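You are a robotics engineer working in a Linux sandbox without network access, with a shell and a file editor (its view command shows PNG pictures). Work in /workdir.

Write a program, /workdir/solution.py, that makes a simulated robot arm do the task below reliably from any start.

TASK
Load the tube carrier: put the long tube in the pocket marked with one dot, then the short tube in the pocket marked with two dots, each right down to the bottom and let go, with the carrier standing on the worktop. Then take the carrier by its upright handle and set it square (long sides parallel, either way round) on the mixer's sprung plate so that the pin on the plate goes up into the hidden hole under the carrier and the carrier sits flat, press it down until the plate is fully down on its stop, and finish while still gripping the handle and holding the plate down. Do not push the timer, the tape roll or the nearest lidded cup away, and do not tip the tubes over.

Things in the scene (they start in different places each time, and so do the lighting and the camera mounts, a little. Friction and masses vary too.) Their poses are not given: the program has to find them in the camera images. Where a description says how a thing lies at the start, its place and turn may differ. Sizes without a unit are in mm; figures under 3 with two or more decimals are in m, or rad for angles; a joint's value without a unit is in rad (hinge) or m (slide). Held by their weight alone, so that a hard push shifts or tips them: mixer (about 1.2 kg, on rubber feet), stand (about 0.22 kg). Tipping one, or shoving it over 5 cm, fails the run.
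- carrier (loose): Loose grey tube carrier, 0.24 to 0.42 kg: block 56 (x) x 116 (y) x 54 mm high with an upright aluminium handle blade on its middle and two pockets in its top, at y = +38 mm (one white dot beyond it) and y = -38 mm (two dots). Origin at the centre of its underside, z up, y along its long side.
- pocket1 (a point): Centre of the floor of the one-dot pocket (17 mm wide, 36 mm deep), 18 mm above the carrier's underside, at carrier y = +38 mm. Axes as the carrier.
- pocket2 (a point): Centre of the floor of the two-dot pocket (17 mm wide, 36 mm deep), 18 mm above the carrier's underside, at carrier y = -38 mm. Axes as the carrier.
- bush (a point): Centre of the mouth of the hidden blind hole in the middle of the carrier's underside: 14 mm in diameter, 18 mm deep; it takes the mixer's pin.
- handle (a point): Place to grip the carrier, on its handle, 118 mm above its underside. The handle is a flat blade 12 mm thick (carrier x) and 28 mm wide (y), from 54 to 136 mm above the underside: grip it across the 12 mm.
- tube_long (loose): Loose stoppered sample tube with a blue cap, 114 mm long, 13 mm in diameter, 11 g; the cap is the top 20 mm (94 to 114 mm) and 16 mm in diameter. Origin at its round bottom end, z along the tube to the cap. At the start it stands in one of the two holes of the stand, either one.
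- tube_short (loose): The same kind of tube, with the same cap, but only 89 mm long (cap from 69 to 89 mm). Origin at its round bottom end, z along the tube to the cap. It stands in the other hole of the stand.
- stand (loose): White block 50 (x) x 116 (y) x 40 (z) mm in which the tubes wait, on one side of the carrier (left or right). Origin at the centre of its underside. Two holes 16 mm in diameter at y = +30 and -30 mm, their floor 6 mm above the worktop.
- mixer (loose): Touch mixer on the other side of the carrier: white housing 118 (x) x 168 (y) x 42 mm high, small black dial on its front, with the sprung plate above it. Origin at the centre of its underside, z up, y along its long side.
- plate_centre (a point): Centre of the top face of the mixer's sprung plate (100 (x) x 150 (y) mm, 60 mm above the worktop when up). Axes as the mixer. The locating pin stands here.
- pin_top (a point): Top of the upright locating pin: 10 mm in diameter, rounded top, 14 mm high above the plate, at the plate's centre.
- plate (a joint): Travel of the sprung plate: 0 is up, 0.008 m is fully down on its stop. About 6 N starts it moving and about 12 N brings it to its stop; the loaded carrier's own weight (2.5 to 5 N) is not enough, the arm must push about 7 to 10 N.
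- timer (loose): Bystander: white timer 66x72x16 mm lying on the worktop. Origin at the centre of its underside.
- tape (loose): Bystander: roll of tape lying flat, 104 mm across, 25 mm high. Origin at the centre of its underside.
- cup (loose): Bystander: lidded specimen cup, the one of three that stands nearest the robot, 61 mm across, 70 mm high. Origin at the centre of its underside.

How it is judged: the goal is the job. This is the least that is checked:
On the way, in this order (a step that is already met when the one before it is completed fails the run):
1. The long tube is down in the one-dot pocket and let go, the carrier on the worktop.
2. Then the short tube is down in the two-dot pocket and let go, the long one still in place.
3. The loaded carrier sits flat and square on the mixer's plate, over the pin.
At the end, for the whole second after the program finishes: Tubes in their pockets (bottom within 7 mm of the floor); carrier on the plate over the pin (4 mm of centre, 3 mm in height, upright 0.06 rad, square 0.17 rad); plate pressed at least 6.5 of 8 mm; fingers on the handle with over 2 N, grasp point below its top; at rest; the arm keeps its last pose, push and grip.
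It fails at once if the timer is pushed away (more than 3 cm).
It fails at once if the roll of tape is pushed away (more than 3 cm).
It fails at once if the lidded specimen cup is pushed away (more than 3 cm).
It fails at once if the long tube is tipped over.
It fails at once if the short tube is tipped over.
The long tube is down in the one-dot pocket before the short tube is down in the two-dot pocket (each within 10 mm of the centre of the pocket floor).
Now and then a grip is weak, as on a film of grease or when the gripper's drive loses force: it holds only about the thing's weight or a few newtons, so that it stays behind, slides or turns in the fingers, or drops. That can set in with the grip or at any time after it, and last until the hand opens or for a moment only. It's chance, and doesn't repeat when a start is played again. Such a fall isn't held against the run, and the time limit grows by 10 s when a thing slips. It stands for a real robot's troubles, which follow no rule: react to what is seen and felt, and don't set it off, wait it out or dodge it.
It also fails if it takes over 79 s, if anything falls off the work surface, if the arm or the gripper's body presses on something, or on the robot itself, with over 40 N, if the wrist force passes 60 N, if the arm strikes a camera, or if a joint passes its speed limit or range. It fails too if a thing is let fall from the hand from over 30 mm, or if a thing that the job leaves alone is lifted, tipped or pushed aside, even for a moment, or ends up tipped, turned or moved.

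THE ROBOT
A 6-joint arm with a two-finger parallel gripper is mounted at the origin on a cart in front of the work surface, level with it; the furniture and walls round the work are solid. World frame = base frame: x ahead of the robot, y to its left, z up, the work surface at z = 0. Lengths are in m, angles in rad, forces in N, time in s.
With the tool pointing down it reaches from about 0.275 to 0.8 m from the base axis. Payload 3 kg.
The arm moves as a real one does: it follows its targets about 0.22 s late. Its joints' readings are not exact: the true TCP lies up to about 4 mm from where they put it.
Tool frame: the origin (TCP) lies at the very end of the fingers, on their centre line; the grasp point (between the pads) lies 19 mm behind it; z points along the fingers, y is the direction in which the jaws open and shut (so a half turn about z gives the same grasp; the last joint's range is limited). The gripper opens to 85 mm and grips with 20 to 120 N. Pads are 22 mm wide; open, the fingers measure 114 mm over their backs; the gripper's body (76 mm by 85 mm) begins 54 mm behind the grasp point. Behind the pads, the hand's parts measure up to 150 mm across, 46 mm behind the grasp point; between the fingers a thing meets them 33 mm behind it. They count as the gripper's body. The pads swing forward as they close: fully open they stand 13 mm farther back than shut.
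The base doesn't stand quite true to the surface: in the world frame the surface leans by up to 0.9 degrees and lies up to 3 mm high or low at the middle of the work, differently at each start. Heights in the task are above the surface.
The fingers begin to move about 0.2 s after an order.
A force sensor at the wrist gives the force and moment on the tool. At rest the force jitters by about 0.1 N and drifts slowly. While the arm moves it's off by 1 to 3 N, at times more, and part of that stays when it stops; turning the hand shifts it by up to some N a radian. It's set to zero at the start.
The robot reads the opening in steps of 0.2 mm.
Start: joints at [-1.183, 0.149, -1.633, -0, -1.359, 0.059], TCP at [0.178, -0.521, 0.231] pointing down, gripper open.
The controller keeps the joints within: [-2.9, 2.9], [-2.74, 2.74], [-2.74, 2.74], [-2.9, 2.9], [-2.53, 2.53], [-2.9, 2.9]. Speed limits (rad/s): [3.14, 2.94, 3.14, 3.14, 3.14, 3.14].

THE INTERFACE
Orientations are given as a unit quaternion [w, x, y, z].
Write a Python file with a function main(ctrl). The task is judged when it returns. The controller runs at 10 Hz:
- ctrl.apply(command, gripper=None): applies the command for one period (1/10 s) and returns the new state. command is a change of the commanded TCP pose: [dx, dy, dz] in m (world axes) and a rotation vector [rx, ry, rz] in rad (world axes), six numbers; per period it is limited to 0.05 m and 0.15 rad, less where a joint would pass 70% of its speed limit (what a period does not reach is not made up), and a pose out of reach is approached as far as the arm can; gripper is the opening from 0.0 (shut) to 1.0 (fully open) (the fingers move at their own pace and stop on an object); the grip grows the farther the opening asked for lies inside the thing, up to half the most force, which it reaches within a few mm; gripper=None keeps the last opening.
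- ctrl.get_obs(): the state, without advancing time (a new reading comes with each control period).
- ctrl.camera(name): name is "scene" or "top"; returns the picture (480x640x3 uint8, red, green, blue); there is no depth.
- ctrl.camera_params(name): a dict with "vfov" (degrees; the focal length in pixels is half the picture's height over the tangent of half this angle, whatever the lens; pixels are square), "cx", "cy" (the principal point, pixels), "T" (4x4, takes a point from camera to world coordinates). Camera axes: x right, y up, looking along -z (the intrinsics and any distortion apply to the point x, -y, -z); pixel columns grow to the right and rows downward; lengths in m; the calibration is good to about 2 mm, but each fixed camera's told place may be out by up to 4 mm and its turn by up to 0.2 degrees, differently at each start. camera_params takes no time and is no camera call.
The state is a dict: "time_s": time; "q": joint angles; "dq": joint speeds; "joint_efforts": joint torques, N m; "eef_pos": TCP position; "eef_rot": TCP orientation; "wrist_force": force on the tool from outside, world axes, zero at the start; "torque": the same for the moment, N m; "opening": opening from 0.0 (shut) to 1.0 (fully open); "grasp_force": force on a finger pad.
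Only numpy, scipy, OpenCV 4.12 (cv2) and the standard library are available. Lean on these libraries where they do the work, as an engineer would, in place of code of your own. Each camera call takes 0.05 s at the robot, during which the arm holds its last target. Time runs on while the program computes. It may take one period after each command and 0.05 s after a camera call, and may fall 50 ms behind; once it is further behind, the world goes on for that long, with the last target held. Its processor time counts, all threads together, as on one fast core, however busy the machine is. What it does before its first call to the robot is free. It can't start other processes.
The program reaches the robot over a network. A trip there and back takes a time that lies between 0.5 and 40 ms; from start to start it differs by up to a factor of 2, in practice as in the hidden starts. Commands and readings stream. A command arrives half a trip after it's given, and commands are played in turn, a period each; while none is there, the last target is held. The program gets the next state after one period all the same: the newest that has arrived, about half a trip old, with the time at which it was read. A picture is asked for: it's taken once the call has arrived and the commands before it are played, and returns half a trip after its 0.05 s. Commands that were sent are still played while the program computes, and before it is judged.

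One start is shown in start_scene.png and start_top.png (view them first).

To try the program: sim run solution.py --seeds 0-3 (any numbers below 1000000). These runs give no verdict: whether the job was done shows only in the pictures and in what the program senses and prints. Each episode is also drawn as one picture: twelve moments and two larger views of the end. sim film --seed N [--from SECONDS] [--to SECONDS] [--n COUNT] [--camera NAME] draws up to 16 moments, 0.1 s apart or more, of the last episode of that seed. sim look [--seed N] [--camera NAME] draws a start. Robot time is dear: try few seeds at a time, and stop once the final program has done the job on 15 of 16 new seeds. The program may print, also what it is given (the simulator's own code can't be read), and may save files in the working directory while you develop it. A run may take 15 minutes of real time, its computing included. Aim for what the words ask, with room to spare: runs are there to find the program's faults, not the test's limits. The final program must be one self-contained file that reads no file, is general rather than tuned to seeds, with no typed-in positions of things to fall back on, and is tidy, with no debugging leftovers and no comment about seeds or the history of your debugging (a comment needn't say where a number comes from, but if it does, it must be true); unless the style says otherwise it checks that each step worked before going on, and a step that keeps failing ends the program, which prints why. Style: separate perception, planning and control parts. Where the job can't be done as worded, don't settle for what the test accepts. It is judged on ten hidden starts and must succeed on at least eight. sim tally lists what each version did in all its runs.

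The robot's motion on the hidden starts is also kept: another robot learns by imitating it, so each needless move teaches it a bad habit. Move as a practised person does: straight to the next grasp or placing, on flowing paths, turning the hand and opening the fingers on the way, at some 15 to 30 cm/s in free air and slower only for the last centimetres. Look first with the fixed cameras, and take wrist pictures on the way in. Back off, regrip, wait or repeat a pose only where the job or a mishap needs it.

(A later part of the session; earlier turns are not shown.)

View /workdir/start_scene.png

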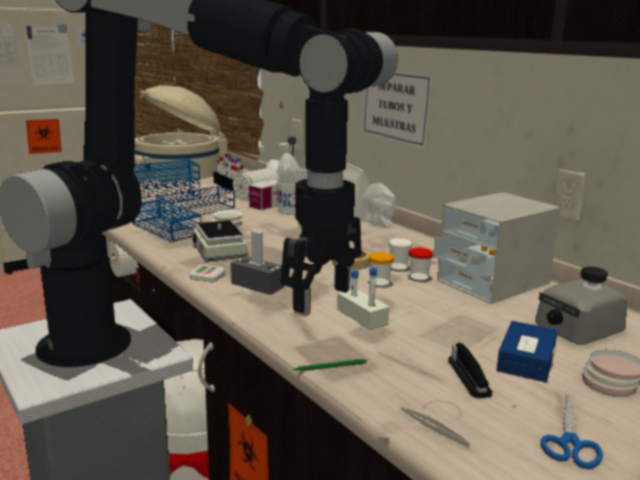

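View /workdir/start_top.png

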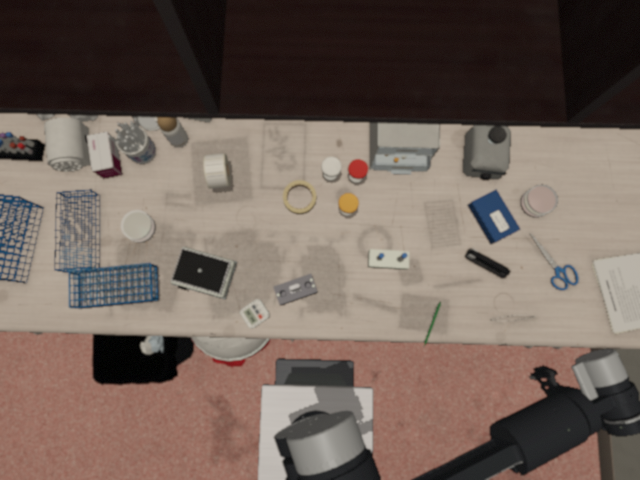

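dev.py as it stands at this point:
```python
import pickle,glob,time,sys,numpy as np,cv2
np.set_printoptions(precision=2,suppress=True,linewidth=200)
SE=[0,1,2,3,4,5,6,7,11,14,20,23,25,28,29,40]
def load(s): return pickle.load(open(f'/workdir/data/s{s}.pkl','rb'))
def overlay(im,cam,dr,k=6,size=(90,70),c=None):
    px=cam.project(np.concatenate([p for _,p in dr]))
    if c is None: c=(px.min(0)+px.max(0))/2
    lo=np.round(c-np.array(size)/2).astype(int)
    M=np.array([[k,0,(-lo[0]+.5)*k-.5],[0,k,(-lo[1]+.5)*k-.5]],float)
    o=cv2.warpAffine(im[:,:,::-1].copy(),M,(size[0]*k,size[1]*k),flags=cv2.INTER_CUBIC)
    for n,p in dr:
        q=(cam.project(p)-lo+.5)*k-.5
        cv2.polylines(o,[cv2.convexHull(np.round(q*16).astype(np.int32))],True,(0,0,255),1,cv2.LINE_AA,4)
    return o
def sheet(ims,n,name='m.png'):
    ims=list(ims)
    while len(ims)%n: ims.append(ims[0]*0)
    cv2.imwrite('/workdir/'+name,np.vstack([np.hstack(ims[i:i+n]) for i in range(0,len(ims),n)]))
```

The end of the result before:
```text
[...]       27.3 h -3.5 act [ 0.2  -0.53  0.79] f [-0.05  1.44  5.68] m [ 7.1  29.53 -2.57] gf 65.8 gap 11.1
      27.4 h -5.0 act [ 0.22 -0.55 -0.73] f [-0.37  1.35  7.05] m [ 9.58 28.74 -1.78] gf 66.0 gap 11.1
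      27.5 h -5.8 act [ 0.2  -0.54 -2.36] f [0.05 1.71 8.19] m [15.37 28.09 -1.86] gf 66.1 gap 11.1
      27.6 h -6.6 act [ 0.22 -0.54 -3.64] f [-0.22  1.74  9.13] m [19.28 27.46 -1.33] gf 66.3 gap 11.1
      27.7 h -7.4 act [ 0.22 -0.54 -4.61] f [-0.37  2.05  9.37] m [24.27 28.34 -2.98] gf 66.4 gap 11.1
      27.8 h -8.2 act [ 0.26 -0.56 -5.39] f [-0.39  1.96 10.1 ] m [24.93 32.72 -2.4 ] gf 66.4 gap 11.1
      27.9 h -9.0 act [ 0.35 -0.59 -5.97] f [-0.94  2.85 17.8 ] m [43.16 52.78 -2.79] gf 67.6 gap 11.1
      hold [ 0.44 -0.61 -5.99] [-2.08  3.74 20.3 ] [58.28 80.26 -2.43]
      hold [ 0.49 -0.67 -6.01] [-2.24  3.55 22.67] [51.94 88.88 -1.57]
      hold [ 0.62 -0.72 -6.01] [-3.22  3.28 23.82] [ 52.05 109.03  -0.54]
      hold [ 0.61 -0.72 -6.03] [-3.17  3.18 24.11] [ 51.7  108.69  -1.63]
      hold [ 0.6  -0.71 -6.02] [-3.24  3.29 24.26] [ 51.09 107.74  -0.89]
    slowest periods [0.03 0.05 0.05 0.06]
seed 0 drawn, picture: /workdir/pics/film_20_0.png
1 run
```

View /workdir/pics/film_20_0.png

View /workdir/m.png

```bash
cd /workdir; cat > tr.py <<'E'
from dev import *
L=pickle.load(open(f'logs/{sys.argv[1]}.pkl','rb')); a,b=map(float,sys.argv[2:4]); p=L['obs0']['eef_pos'].copy()
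pics={i:n for n,i,_ in L['pics']}
for i,(c,g,o,dt) in enumerate(L['steps']):
    p=p+c[:3]
    if a<=o['time_s']<=b: print('%.2f'%o['time_s'],'cmd',np.round(c[:3]*1000,1),'%.2f'%np.linalg.norm(c[3:]),'pos',np.round(o['eef_pos']*1000,1),'err',np.round((o['eef_pos']-p)*1000,1),'F',np.round(o['wrist_force'],1),'M',np.round(o['torque']*100),'g',None if g is None else round(g*85,1),'%.1f %.0f'%(o['opening']*85,o['grasp_force']),pics.get(i+1,''))
E
python3 tr.py 0 3.5 8.2; python3 tr.py 0 11.3 12.5; python3 tr.py 0 22.2 26
```

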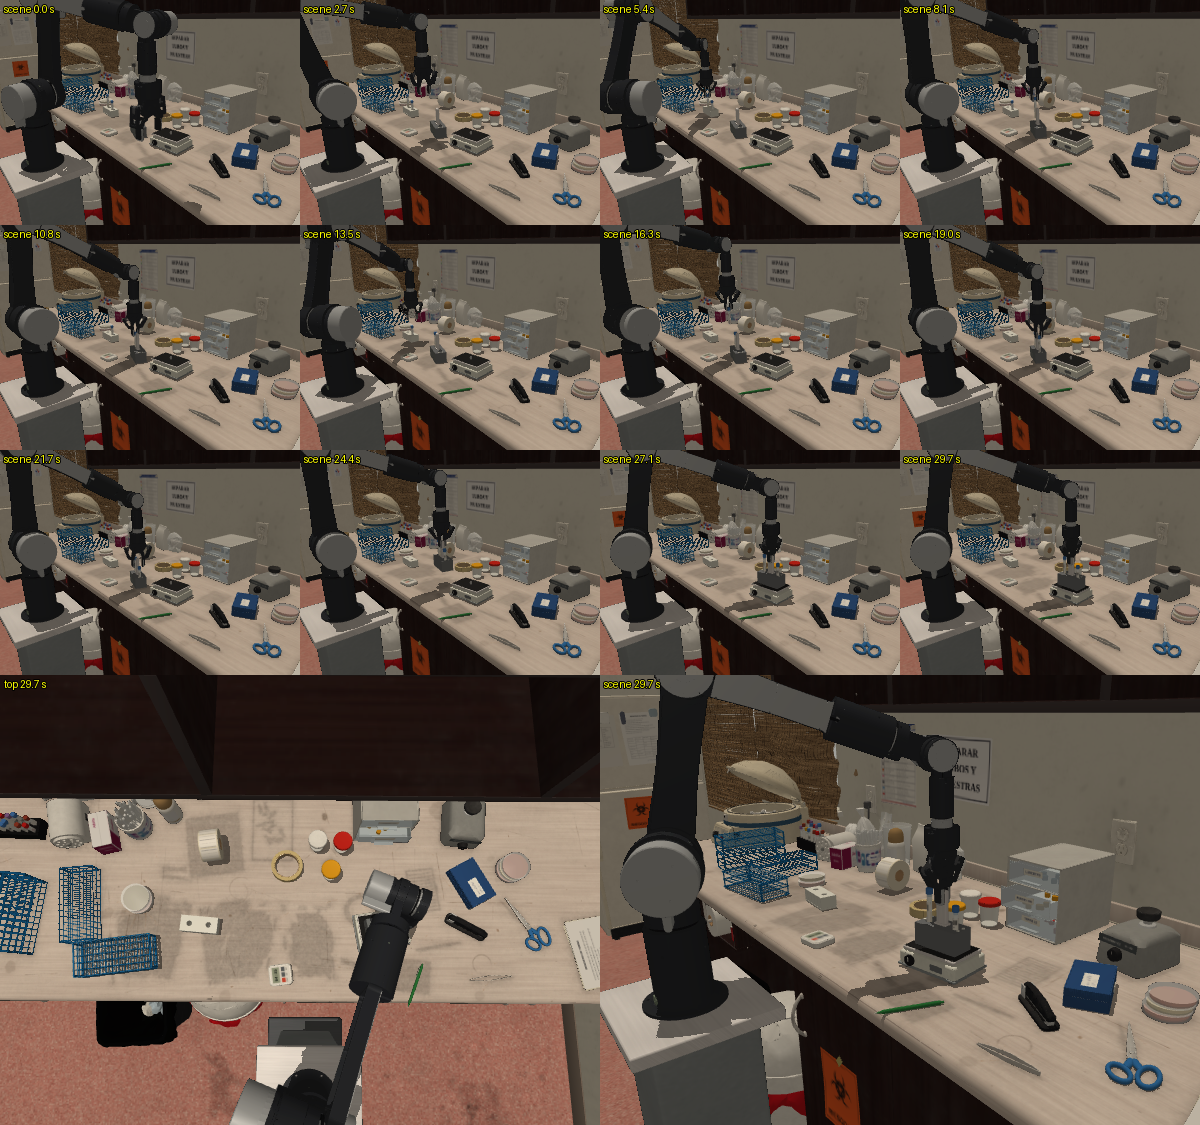

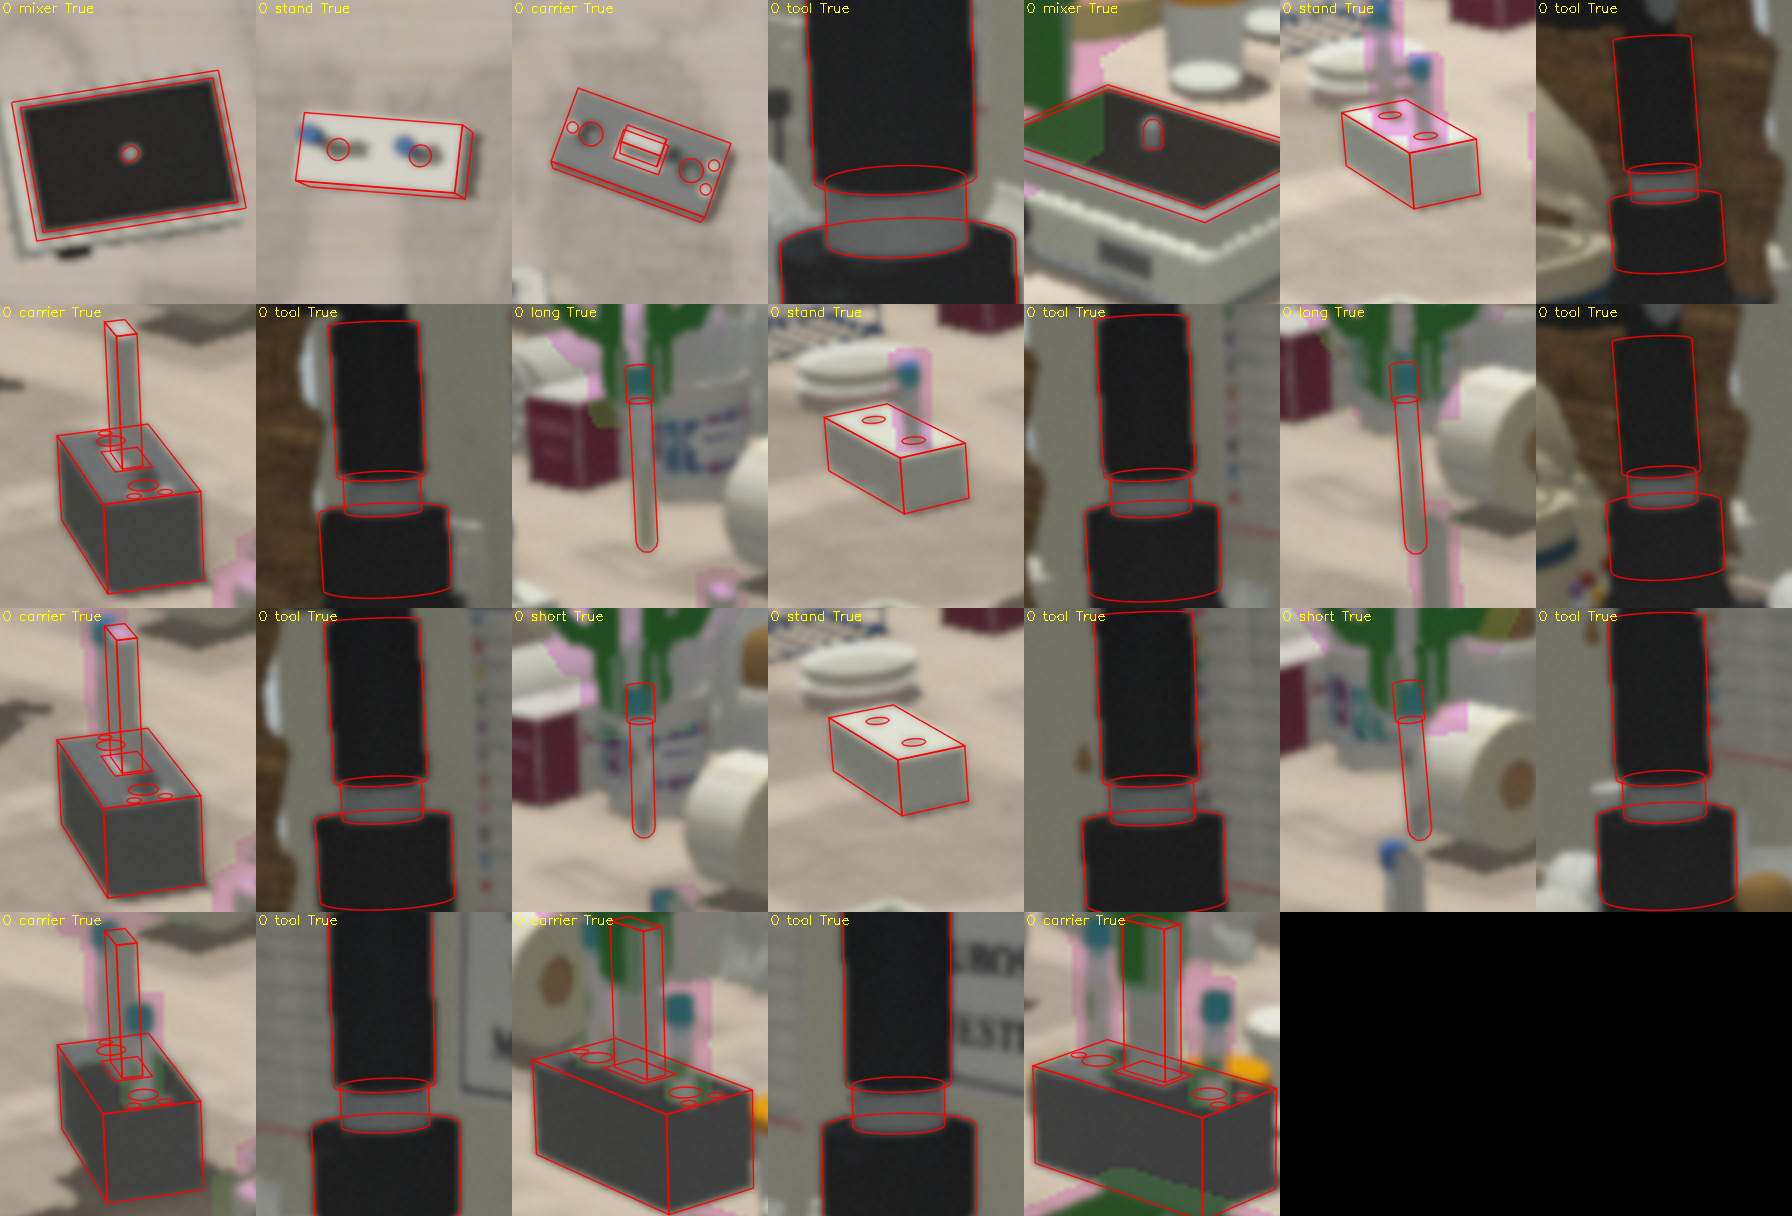

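```text
3.55 cmd [ 8.4 26.4 -4.8] 0.02 pos [467.8 174.1 232.6] err [-19.7 -60.2   8.4] F [ 1.  -1.5 -1.2] M [-1.  0. -1.] g 38.0 38.1 0 
3.65 cmd [ 8.2 26.4 -8.3] 0.02 pos [476.6 200.4 230.7] err [-19.1 -60.4  14.7] F [-0.6 -0.5 -0.6] M [-1. -1.  0.] g 38.0 38.1 0 
3.75 cmd [  8.   26.5 -11.3] 0.02 pos [485.2 226.8 226.1] err [-18.6 -60.5  21.4] F [ 0.3 -0.3 -0. ] M [-1. -0. -0.] g 38.0 38.1 0 
3.85 cmd [  7.9  26.5 -13. ] 0.02 pos [493.6 253.2 218.5] err [-18.  -60.6  26.9] F [ 1.7 -0.6  0.5] M [-1. -0.  1.] g 38.0 38.1 0 
3.95 cmd [  7.  24. -13.] 0.02 pos [501.9 279.6 208.4] err [-16.7 -58.2  29.8] F [ 0.5  0.5 -0.5] M [-2. -1. -1.] g 38.0 38.1 0 
4.05 cmd [  5.5  19.2 -13. ] 0.02 pos [509.6 305.1 196.6] err [-14.6 -51.9  31. ] F [ 0.8 -0.2  0.5] M [ 1. -2.  0.] g 38.0 38.1 0 
4.15 cmd [  3.8  13.3 -13. ] 0.01 pos [516.3 328.2 183.8] err [-11.7 -42.1  31.3] F [ 1.  -1.2 -0.5] M [ 2. -2.  0.] g 38.0 38.1 0 
4.25 cmd [  2.1   7.4 -13. ] 0.01 pos [521.5 347.1 170.6] err [ -8.5 -30.7  31.2] F [ 0.6 -0.9  0.8] M [ 4. -3.  0.] g 38.0 38.1 0 
4.35 cmd [  0.7   2.6 -13. ] 0.00 pos [525.1 360.8 157.3] err [ -5.6 -19.6  30.9] F [ 0.7 -0.6 -1. ] M [ 2. -3.  0.] g 38.0 38.1 0 scene
4.50 cmd [  0.    0.  -11.3] 0.00 pos [527.9 373.  138.2] err [-2.8 -7.4 23.1] F [ 0.5  0.1 -0.8] M [ 1. -2. -2.] g 38.0 38.1 0 
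4.60 cmd [-3.   2.6 -8.5] 0.00 pos [529.4 376.8 127.9] err [ 1.7 -6.2 21.3] F [ 0.9  0.1 -0.4] M [-2. -1. -0.] g 38.0 38.1 0 
4.70 cmd [-2.1  1.6 -4.7] 0.00 pos [530.7 380.5 119.8] err [ 5.2 -4.  18. ] F [ 0.2 -1.1  0. ] M [-1. -2.  1.] g 38.0 38.1 0 
4.80 cmd [ 0.   0.  -1.7] 0.00 pos [530.5 383.8 113.5] err [ 4.9 -0.7 13.4] F [ 0.3 -0.4 -0.3] M [ 1. -3. -1.] g 38.0 38.1 0 
4.90 cmd [0. 0. 0.] 0.00 pos [528.2 384.5 107.3] err [ 2.6 -0.   7.1] F [ 0.7 -0.6 -0.1] M [-0. -2. -0.] g 10.0 38.1 0 
5.00 cmd [0. 0. 0.] 0.00 pos [526.7 384.5 103.6] err [ 1.2 -0.1  3.5] F [ 0.6 -0.5 -0.2] M [-1. -1. -0.] g 10.0 38.1 0 
5.10 cmd [0. 0. 0.] 0.00 pos [526.2 384.5 102.1] err [ 0.7 -0.1  2. ] F [ 0.1 -0.3 -0.4] M [-2. -0.  0.] g 10.0 24.7 0 
5.20 cmd [0. 0. 0.] 0.00 pos [526.2 384.6 101.9] err [0.7 0.  1.8] F [ 0.  -0.5 11. ] M [-6.  7.  1.] g 10.0 14.1 58 
5.30 cmd [0. 0. 0.] 0.00 pos [526.2 384.7 101.9] err [0.7 0.1 1.8] F [ 0.1 -0.4  9.7] M [-5.  9. -0.] g 10.0 14.1 58 
5.40 cmd [0.  0.  2.6] 0.00 pos [526.2 384.7 101.9] err [ 0.7  0.1 -0.8] F [-0.  -0.4  9.7] M [-7.  8.  0.] g None 14.1 58 
5.50 cmd [0. 0. 7.] 0.00 pos [526.2 384.7 101.9] err [ 0.7  0.1 -7.8] F [-0.1 -0.5  9.7] M [-7.  7.  0.] g None 14.1 58 
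5.60 cmd [ 0.   0.  12.1] 0.00 pos [526.2 384.6 101.9] err [  0.6   0.1 -19.8] F [ 1.  -0.4  9.4] M [-10. -17.  -0.] g None 14.1 58 
5.70 cmd [ 0.   0.  16.5] 0.00 pos [523.5 382.5 103.2] err [ -2.1  -2.1 -35. ] F [ 0.6 -0.3 -1.2] M [ 8. -8. -0.] g None 13.9 58 
5.80 cmd [ 0.  0. 19.] 0.00 pos [522.6 381.8 114.8] err [ -3.   -2.8 -42.4] F [ 0.8 -0.8 -0.8] M [-2.  0.  0.] g None 13.9 58 
5.90 cmd [-0.3 -2.7 19. ] 0.00 pos [524.5 383.3 134.8] err [ -0.8   1.5 -41.5] F [ 0.5 -1.9  0.8] M [-2. -2.  0.] g None 13.9 58 
6.00 cmd [-0.7 -7.6 16.5] 0.00 pos [525.1 383.9 155.5] err [  0.5   9.6 -37.3] F [1.8 0.6 0.9] M [ 0. -4.  0.] g None 13.9 58 
6.10 cmd [ -1.3 -13.6  12.1] 0.01 pos [523.3 382.4 173.5] err [  0.   21.8 -31.3] F [0.6 1.2 0.5] M [ 5. -0.  0.] g None 13.9 58 
6.20 cmd [ -1.9 -19.7   7. ] 0.01 pos [522.4 375.7 190.1] err [  1.   34.8 -21.7] F [-0.4  0.1  0. ] M [ 3.  1. -0.] g None 13.9 58 
6.30 cmd [ -2.3 -24.6   2.6] 0.01 pos [524.3 363.  205.4] err [ 5.2 46.6 -9. ] F [-0.6 -0.9  0.7] M [ 4. -2.  1.] g None 13.9 58 
6.40 cmd [ -2.6 -27.3   0. ] 0.01 pos [523.1 343.5 213.1] err [ 6.6 54.4 -1.2] F [ 0.1  0.4 -0.7] M [ 3. -2.  1.] g None 13.9 58 
6.50 cmd [ -2.6 -27.3   0. ] 0.01 pos [520.7 319.7 216.7] err [ 6.8 57.9  2.3] F [-1.3 -0.4 -0.8] M [-0. -1.  0.] g None 13.9 58 
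6.60 cmd [ -2.6 -27.3   0. ] 0.01 pos [517.2 293.1 218.3] err [ 5.8 58.6  3.9] F [-0.3 -0.8 -0.6] M [-1. -2.  0.] g None 13.9 58 
6.70 cmd [ -2.6 -27.3   0. ] 0.01 pos [514.4 266.1 219. ] err [ 5.7 58.9  4.6] F [ 2.5 -0.4  1. ] M [ 1. -2.  0.] g None 13.9 58 
6.80 cmd [ -2.6 -27.3   0. ] 0.01 pos [512.3 239.1 219.4] err [ 6.1 59.1  5. ] F [-0.  -0.8 -0.7] M [-0. -1.  0.] g None 13.9 58 
6.90 cmd [ -2.6 -27.3   0. ] 0.01 pos [509.9 211.8 219.5] err [ 6.3 59.1  5.1] F [-0.4 -0.2  1.8] M [-1. -3. -1.] g None 13.9 58 
7.00 cmd [ -2.6 -27.3   0. ] 0.01 pos [507.3 184.8 219.5] err [ 6.4 59.3  5.1] F [ 0.4 -0.   0.4] M [-0. -2.  1.] g None 13.9 58 
7.10 cmd [ -2.6 -27.3   0. ] 0.01 pos [504.9 157.6 219.5] err [ 6.5 59.4  5.1] F [0.9 0.3 0.9] M [ 0. -1. -0.] g None 13.9 58 
7.20 cmd [ -2.3 -24.6   0. ] 0.01 pos [502.5 130.3 219.6] err [ 6.4 56.7  5.2] F [-0.3 -0.3  0.2] M [-1. -1.  1.] g None 13.9 58 
7.30 cmd [ -1.9 -19.7  -3.9] 0.01 pos [500.1 104.1 219.5] err [ 5.9 50.2  9.1] F [ 0.2 -0.4 -0.5] M [-4. -2. -1.] g None 13.9 58 scene
7.46 cmd [ -1.3 -13.6  -9.4] 0.01 pos [496.9  70.7 217.3] err [ 4.  30.5 16.2] F [0.1 0.7 0.2] M [-5. -3.  1.] g None 13.9 58 
7.56 cmd [ -1.3  -7.2 -14.1] 0.00 pos [495.8  56.7 213.1] err [ 4.1 23.7 26.2] F [0.7 0.2 0. ] M [-3. -1.  0.] g None 13.9 58 
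7.66 cmd [ -0.3  -2.6 -13.3] 0.00 pos [494.9  45.5 203.9] err [ 3.5 15.  30.3] F [-0.2 -0.8 -0.1] M [-3. -3. -0.] g None 13.9 58 
7.76 cmd [ 0.   0.  -9.4] 0.00 pos [493.7  37.9 192.9] err [ 2.4  7.4 28.7] F [-0.2 -0.   0.7] M [-4.  0. -0.] g None 13.9 58 scene
7.91 cmd [ 0.   0.  -3.9] 0.00 pos [492.2  32.6 175.6] err [ 0.9  2.1 15.2] F [0.1 1.  0.4] M [-2. -2.  0.] g None 13.9 58 
8.01 cmd [ 0.1 -0.3 -2.1] 0.00 pos [491.7  31.4 168. ] err [0.3 1.1 9.7] F [ 0.  -0.6 -0.5] M [-1. -1. -0.] g None 13.9 58 
8.11 cmd [-0.  0. -2.] 0.00 pos [491.7  30.6 163.3] err [0.3 0.3 7. ] F [ 0.3 -0.2  0.1] M [-1. -2.  0.] g None 13.9 58 
11.31 cmd [0. 0. 0.] 0.00 pos [492.2  30.3 110.7] err [ 0.9 -0.3  2.4] F [-1.8  0.  21. ] M [ 4. 58.  1.] g None 13.9 61 
11.41 cmd [0. 0. 0.] 0.00 pos [492.3  30.3 110.7] err [ 1.  -0.3  2.4] F [-1.7 -0.1 21.2] M [ 3. 57. -0.] g 38.0 13.9 61 
11.51 cmd [0. 0. 0.] 0.00 pos [492.3  30.3 110.7] err [ 1.  -0.3  2.4] F [-1.7  0.1 21.2] M [ 4. 58. -0.] g 38.0 13.9 61 
11.61 cmd [0. 0. 0.] 0.00 pos [491.9  30.3 109.4] err [ 0.6 -0.4  1.1] F [ 0.2 -0.3  0.3] M [-1. -2. -0.] g 38.0 27.2 0 
11.71 cmd [0.  0.  4.8] 0.00 pos [491.3  30.2 108.7] err [ 0.  -0.4 -4.4] F [ 0.3 -0.2  0.1] M [-1. -2. -0.] g 38.0 37.9 0 
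11.81 cmd [ 0.   0.  11.6] 0.00 pos [491.3  30.2 108.6] err [  0.   -0.4 -16. ] F [ 0.5 -0.2  0. ] M [-1. -4.  0.] g 38.0 38.1 0 
11.91 cmd [ 0.   0.  16.4] 0.00 pos [488.   29.9 109.9] err [ -3.3  -0.8 -31.1] F [ 0.8 -0.3 -0.8] M [-1. -0. -0.] g 38.0 38.1 0 
12.01 cmd [ 0.3  2.6 11.6] 0.00 pos [487.   29.8 120.7] err [ -4.6  -3.5 -31.9] F [-0.1 -0.9 -1.5] M [-1. -1. -0.] g 38.0 38.1 0 
12.11 cmd [0.7 7.4 4.8] 0.00 pos [490.2  30.2 136.7] err [ -2.1 -10.5 -20.7] F [ 0.7 -1.   0.2] M [-4. -3.  0.] g 38.0 38.1 0 
12.21 cmd [ 1.3 13.3  0. ] 0.01 pos [492.1  33.6 148.6] err [ -1.4 -20.5  -8.8] F [ 0.5 -1.6  1. ] M [-6. -1. -0.] g 38.0 38.1 0 
12.31 cmd [ 1.9 19.3  0. ] 0.01 pos [493.1  42.1 154.3] err [ -2.3 -31.2  -3.1] F [ 0.6 -0.9 -0.3] M [-5. -1.  0.] g 38.0 38.1 0 
12.41 cmd [ 2.3 24.   0. ] 0.01 pos [494.8  56.  158.6] err [ -3.  -41.4   1.2] F [-0.7  0.1 -0.2] M [-5. -1. -1.] g 38.0 38.1 0 
22.32 cmd [  0.    0.  -12.1] 0.00 pos [474.1 -11.5 155.9] err [-3.  -4.7 18.7] F [0.2 1.  0.4] M [2. 3. 0.] g 38.0 38.1 0 
22.42 cmd [ -0.1  -0.2 -12.2] 0.00 pos [477.9  -8.1 149.8] err [ 0.8 -1.1 24.7] F [-0.2  0.1 -0.3] M [-0. -0. -0.] g 38.0 38.1 0 
22.52 cmd [ -0.5  -0.6 -12.1] 0.00 pos [480.5  -6.9 140.9] err [ 3.9  0.7 28. ] F [0.6 1.  0.9] M [ 1. -4. -0.] g 38.0 38.1 0 
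22.62 cmd [ 0.   0.  -8.5] 0.00 pos [478.9  -6.8 127.9] err [ 2.3  0.8 23.5] F [-1.3 -0.5  0.6] M [-1. -0. -0.] g 38.0 38.1 0 
22.72 cmd [ 0.   0.  -3.5] 0.00 pos [477.4  -6.9 116. ] err [ 0.8  0.6 15.2] F [ 0.3 -0.3 -0.2] M [-2. -1. -1.] g 38.0 38.1 0 
22.82 cmd [0. 0. 0.] 0.00 pos [476.8  -7.  108. ] err [0.2 0.6 7.2] F [ 0.7  0.5 -0.6] M [-1. -1. -0.] g 0.0 38.1 0 
22.92 cmd [0. 0. 0.] 0.00 pos [476.7  -7.1 104.1] err [0.1 0.5 3.2] F [0.2 0.1 0.3] M [1. 0. 2.] g 0.0 38.1 0 
23.02 cmd [0. 0. 0.] 0.00 pos [476.9  -7.6 102.7] err [0.2 0.  1.9] F [ 0.1 -0.1  0.1] M [-2. -2.  0.] g 0.0 24.7 0 
23.12 cmd [0. 0. 0.] 0.00 pos [477.   -7.6 102.3] err [0.4 0.  1.4] F [-5.5  1.7  8.4] M [23. 62. -4.] g 0.0 11.3 63 
23.22 cmd [0. 0. 0.] 0.00 pos [477.1  -7.6 102.2] err [0.4 0.  1.4] F [0.1 0.2 4.5] M [10. 12.  2.] g 0.0 11.3 62 
23.32 cmd [0.  0.  3.7] 0.00 pos [477.1  -7.6 102.2] err [ 0.5  0.  -2.3] F [0.6 0.  3. ] M [ 3. -3.  0.] g None 11.3 62 
23.42 cmd [0.  0.  9.7] 0.00 pos [477.1  -7.6 102.2] err [  0.4   0.  -12. ] F [ 0.3 -0.3 -0.9] M [-4. -3.  0.] g None 11.8 12 
23.52 cmd [ 0.   0.  15.7] 0.00 pos [475.5  -7.6 102.6] err [ -1.2  -0.  -27.3] F [ 1.7  0.5 -1.3] M [-11. -39.  -1.] g None 11.8 8 
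23.62 cmd [ 0.   0.  19.4] 0.00 pos [471.3  -7.8 109.9] err [ -5.4  -0.2 -39.4] F [-0.  -0.1 -4.8] M [ 2.  9. -2.] g None 11.1 65 
23.72 cmd [ 0.   0.  19.4] 0.00 pos [473.2  -7.6 126.8] err [ -3.4  -0.  -41.9] F [-0.4  0.1 -2.3] M [-1. -4. -0.] g None 11.1 65 
23.82 cmd [ 0.   0.  15.7] 0.00 pos [474.9  -7.5 145.5] err [ -1.7   0.1 -38.9] F [ 2.1 -0.4 -3.2] M [-1. -6. -1.] g None 11.1 65 
23.92 cmd [ 0.4 -2.7  9.7] 0.01 pos [475.1  -7.5 162.7] err [ -1.9   2.8 -31.4] F [ 0.9 -1.1 -3.7] M [-0. -2. -1.] g None 11.1 65 
24.02 cmd [ 1.1 -7.6  3.7] 0.02 pos [475.6  -7.5 177.2] err [ -2.6  10.4 -20.6] F [-0.2  0.8 -3.4] M [ 4. -1. -0.] g None 11.1 65 
24.12 cmd [  2.  -13.7   0. ] 0.03 pos [476.9 -10.1 188. ] err [-3.3 21.5 -9.8] F [ 0.5  1.3 -3. ] M [ 9. -1.  1.] g None 11.1 65 
24.22 cmd [  2.9 -19.8   0. ] 0.05 pos [478.6 -18.3 193.9] err [-4.5 33.1 -3.9] F [ 0.8  0.9 -2.4] M [ 6. -1. -0.] g None 11.1 65 
24.32 cmd [  3.6 -24.7   0. ] 0.06 pos [481.  -31.6 198.6] err [-5.7 44.5  0.8] F [-0.3  0.4 -2. ] M [ 7.  0. -0.] g None 11.1 65 
24.42 cmd [  4.  -27.4   0. ] 0.06 pos [484.4 -50.1 201.3] err [-6.3 53.4  3.6] F [ 0.3  0.2 -2.3] M [7. 1. 1.] g None 11.1 65 
24.52 cmd [  4.  -27.4   0. ] 0.06 pos [488.2 -72.8 201.9] err [-6.6 58.   4.1] F [-0.5 -1.8 -2.3] M [3. 0. 0.] g None 11.1 65 
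24.62 cmd [  4.  -27.4   0. ] 0.06 pos [492.2 -98.2 202. ] err [-6.5 60.1  4.3] F [ 1.3  0.5 -2.7] M [1. 1. 1.] g None 11.1 65 
24.72 cmd [  3.6 -24.7   0. ] 0.06 pos [ 496.4 -124.6  202.2] err [-6.  58.3  4.5] F [-1.9 -0.5 -3.7] M [ 1.  1. -0.] g None 11.1 65 
24.82 cmd [  2.9 -19.8   0. ] 0.05 pos [ 500.3 -151.1  202.4] err [-5.  51.6  4.6] F [-0.8 -0.5 -4.6] M [-4.  0. -1.] g None 11.1 65 scene
24.98 cmd [  2.  -13.7   0. ] 0.03 pos [ 505.  -184.7  202.1] err [-2.3 31.7  4.3] F [-0.3 -0.8 -3.6] M [-8. -1. -1.] g None 11.1 65 
25.07 cmd [ 2.2 -7.3 -5. ] 0.02 pos [ 506.6 -198.8  201.8] err [-2.9 24.9  9. ] F [ 0.8 -0.1 -3.4] M [-3.  2.  0.] g None 11.1 65 
25.18 cmd [ 0.4 -2.7 -5.7] 0.01 pos [ 508.  -209.9  200.4] err [-1.9 16.5 13.2] F [-0.2 -1.  -2.8] M [-6. -2. -0.] g None 11.1 65 
25.27 cmd [0. 0. 0.] 0.00 pos [ 507.7 -216.9  196.5] err [-2.2  9.5  9.4] F [-0.2 -0.6 -2.6] M [-1.  6.  0.] g None 11.1 65 scene
25.43 cmd [0. 0. 0.] 0.00 pos [ 509.1 -223.1  190.7] err [-0.8  3.4  3.6] F [ 0.  -0.1 -4. ] M [-3. -0.  1.] g None 11.1 65 
25.52 cmd [ 0.1  0.1 -2. ] 0.00 pos [ 509.3 -224.8  189.1] err [-0.7  1.5  3.9] F [ 0.2 -0.2 -3.4] M [-1.  1. -1.] g None 11.1 65 
25.62 cmd [ 0.  0. -2.] 0.00 pos [ 509.8 -225.7  187.8] err [-0.3  0.6  4.7] F [-0.1 -0.2 -3.1] M [ 0.  0. -1.] g None 11.1 65 
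25.73 cmd [ 0.   0.  -1.5] 0.00 pos [ 510.6 -226.4  186.7] err [ 0.5 -0.1  5. ] F [-0.5  0.1 -2.9] M [-1. -1. -0.] g None 11.1 65 
25.82 cmd [ 0.   0.  -1.5] 0.00 pos [ 511.3 -226.9  185.7] err [ 1.3 -0.6  5.5] F [-0.2  0.  -3.1] M [1. 2. 0.] g None 11.1 65 
25.93 cmd [ 0.   0.  -1.5] 0.00 pos [ 512.1 -227.2  184.8] err [ 2.  -1.   6.1] F [-0.   0.1 -3.2] M [1. 2. 0.] g None 11.1 65
```

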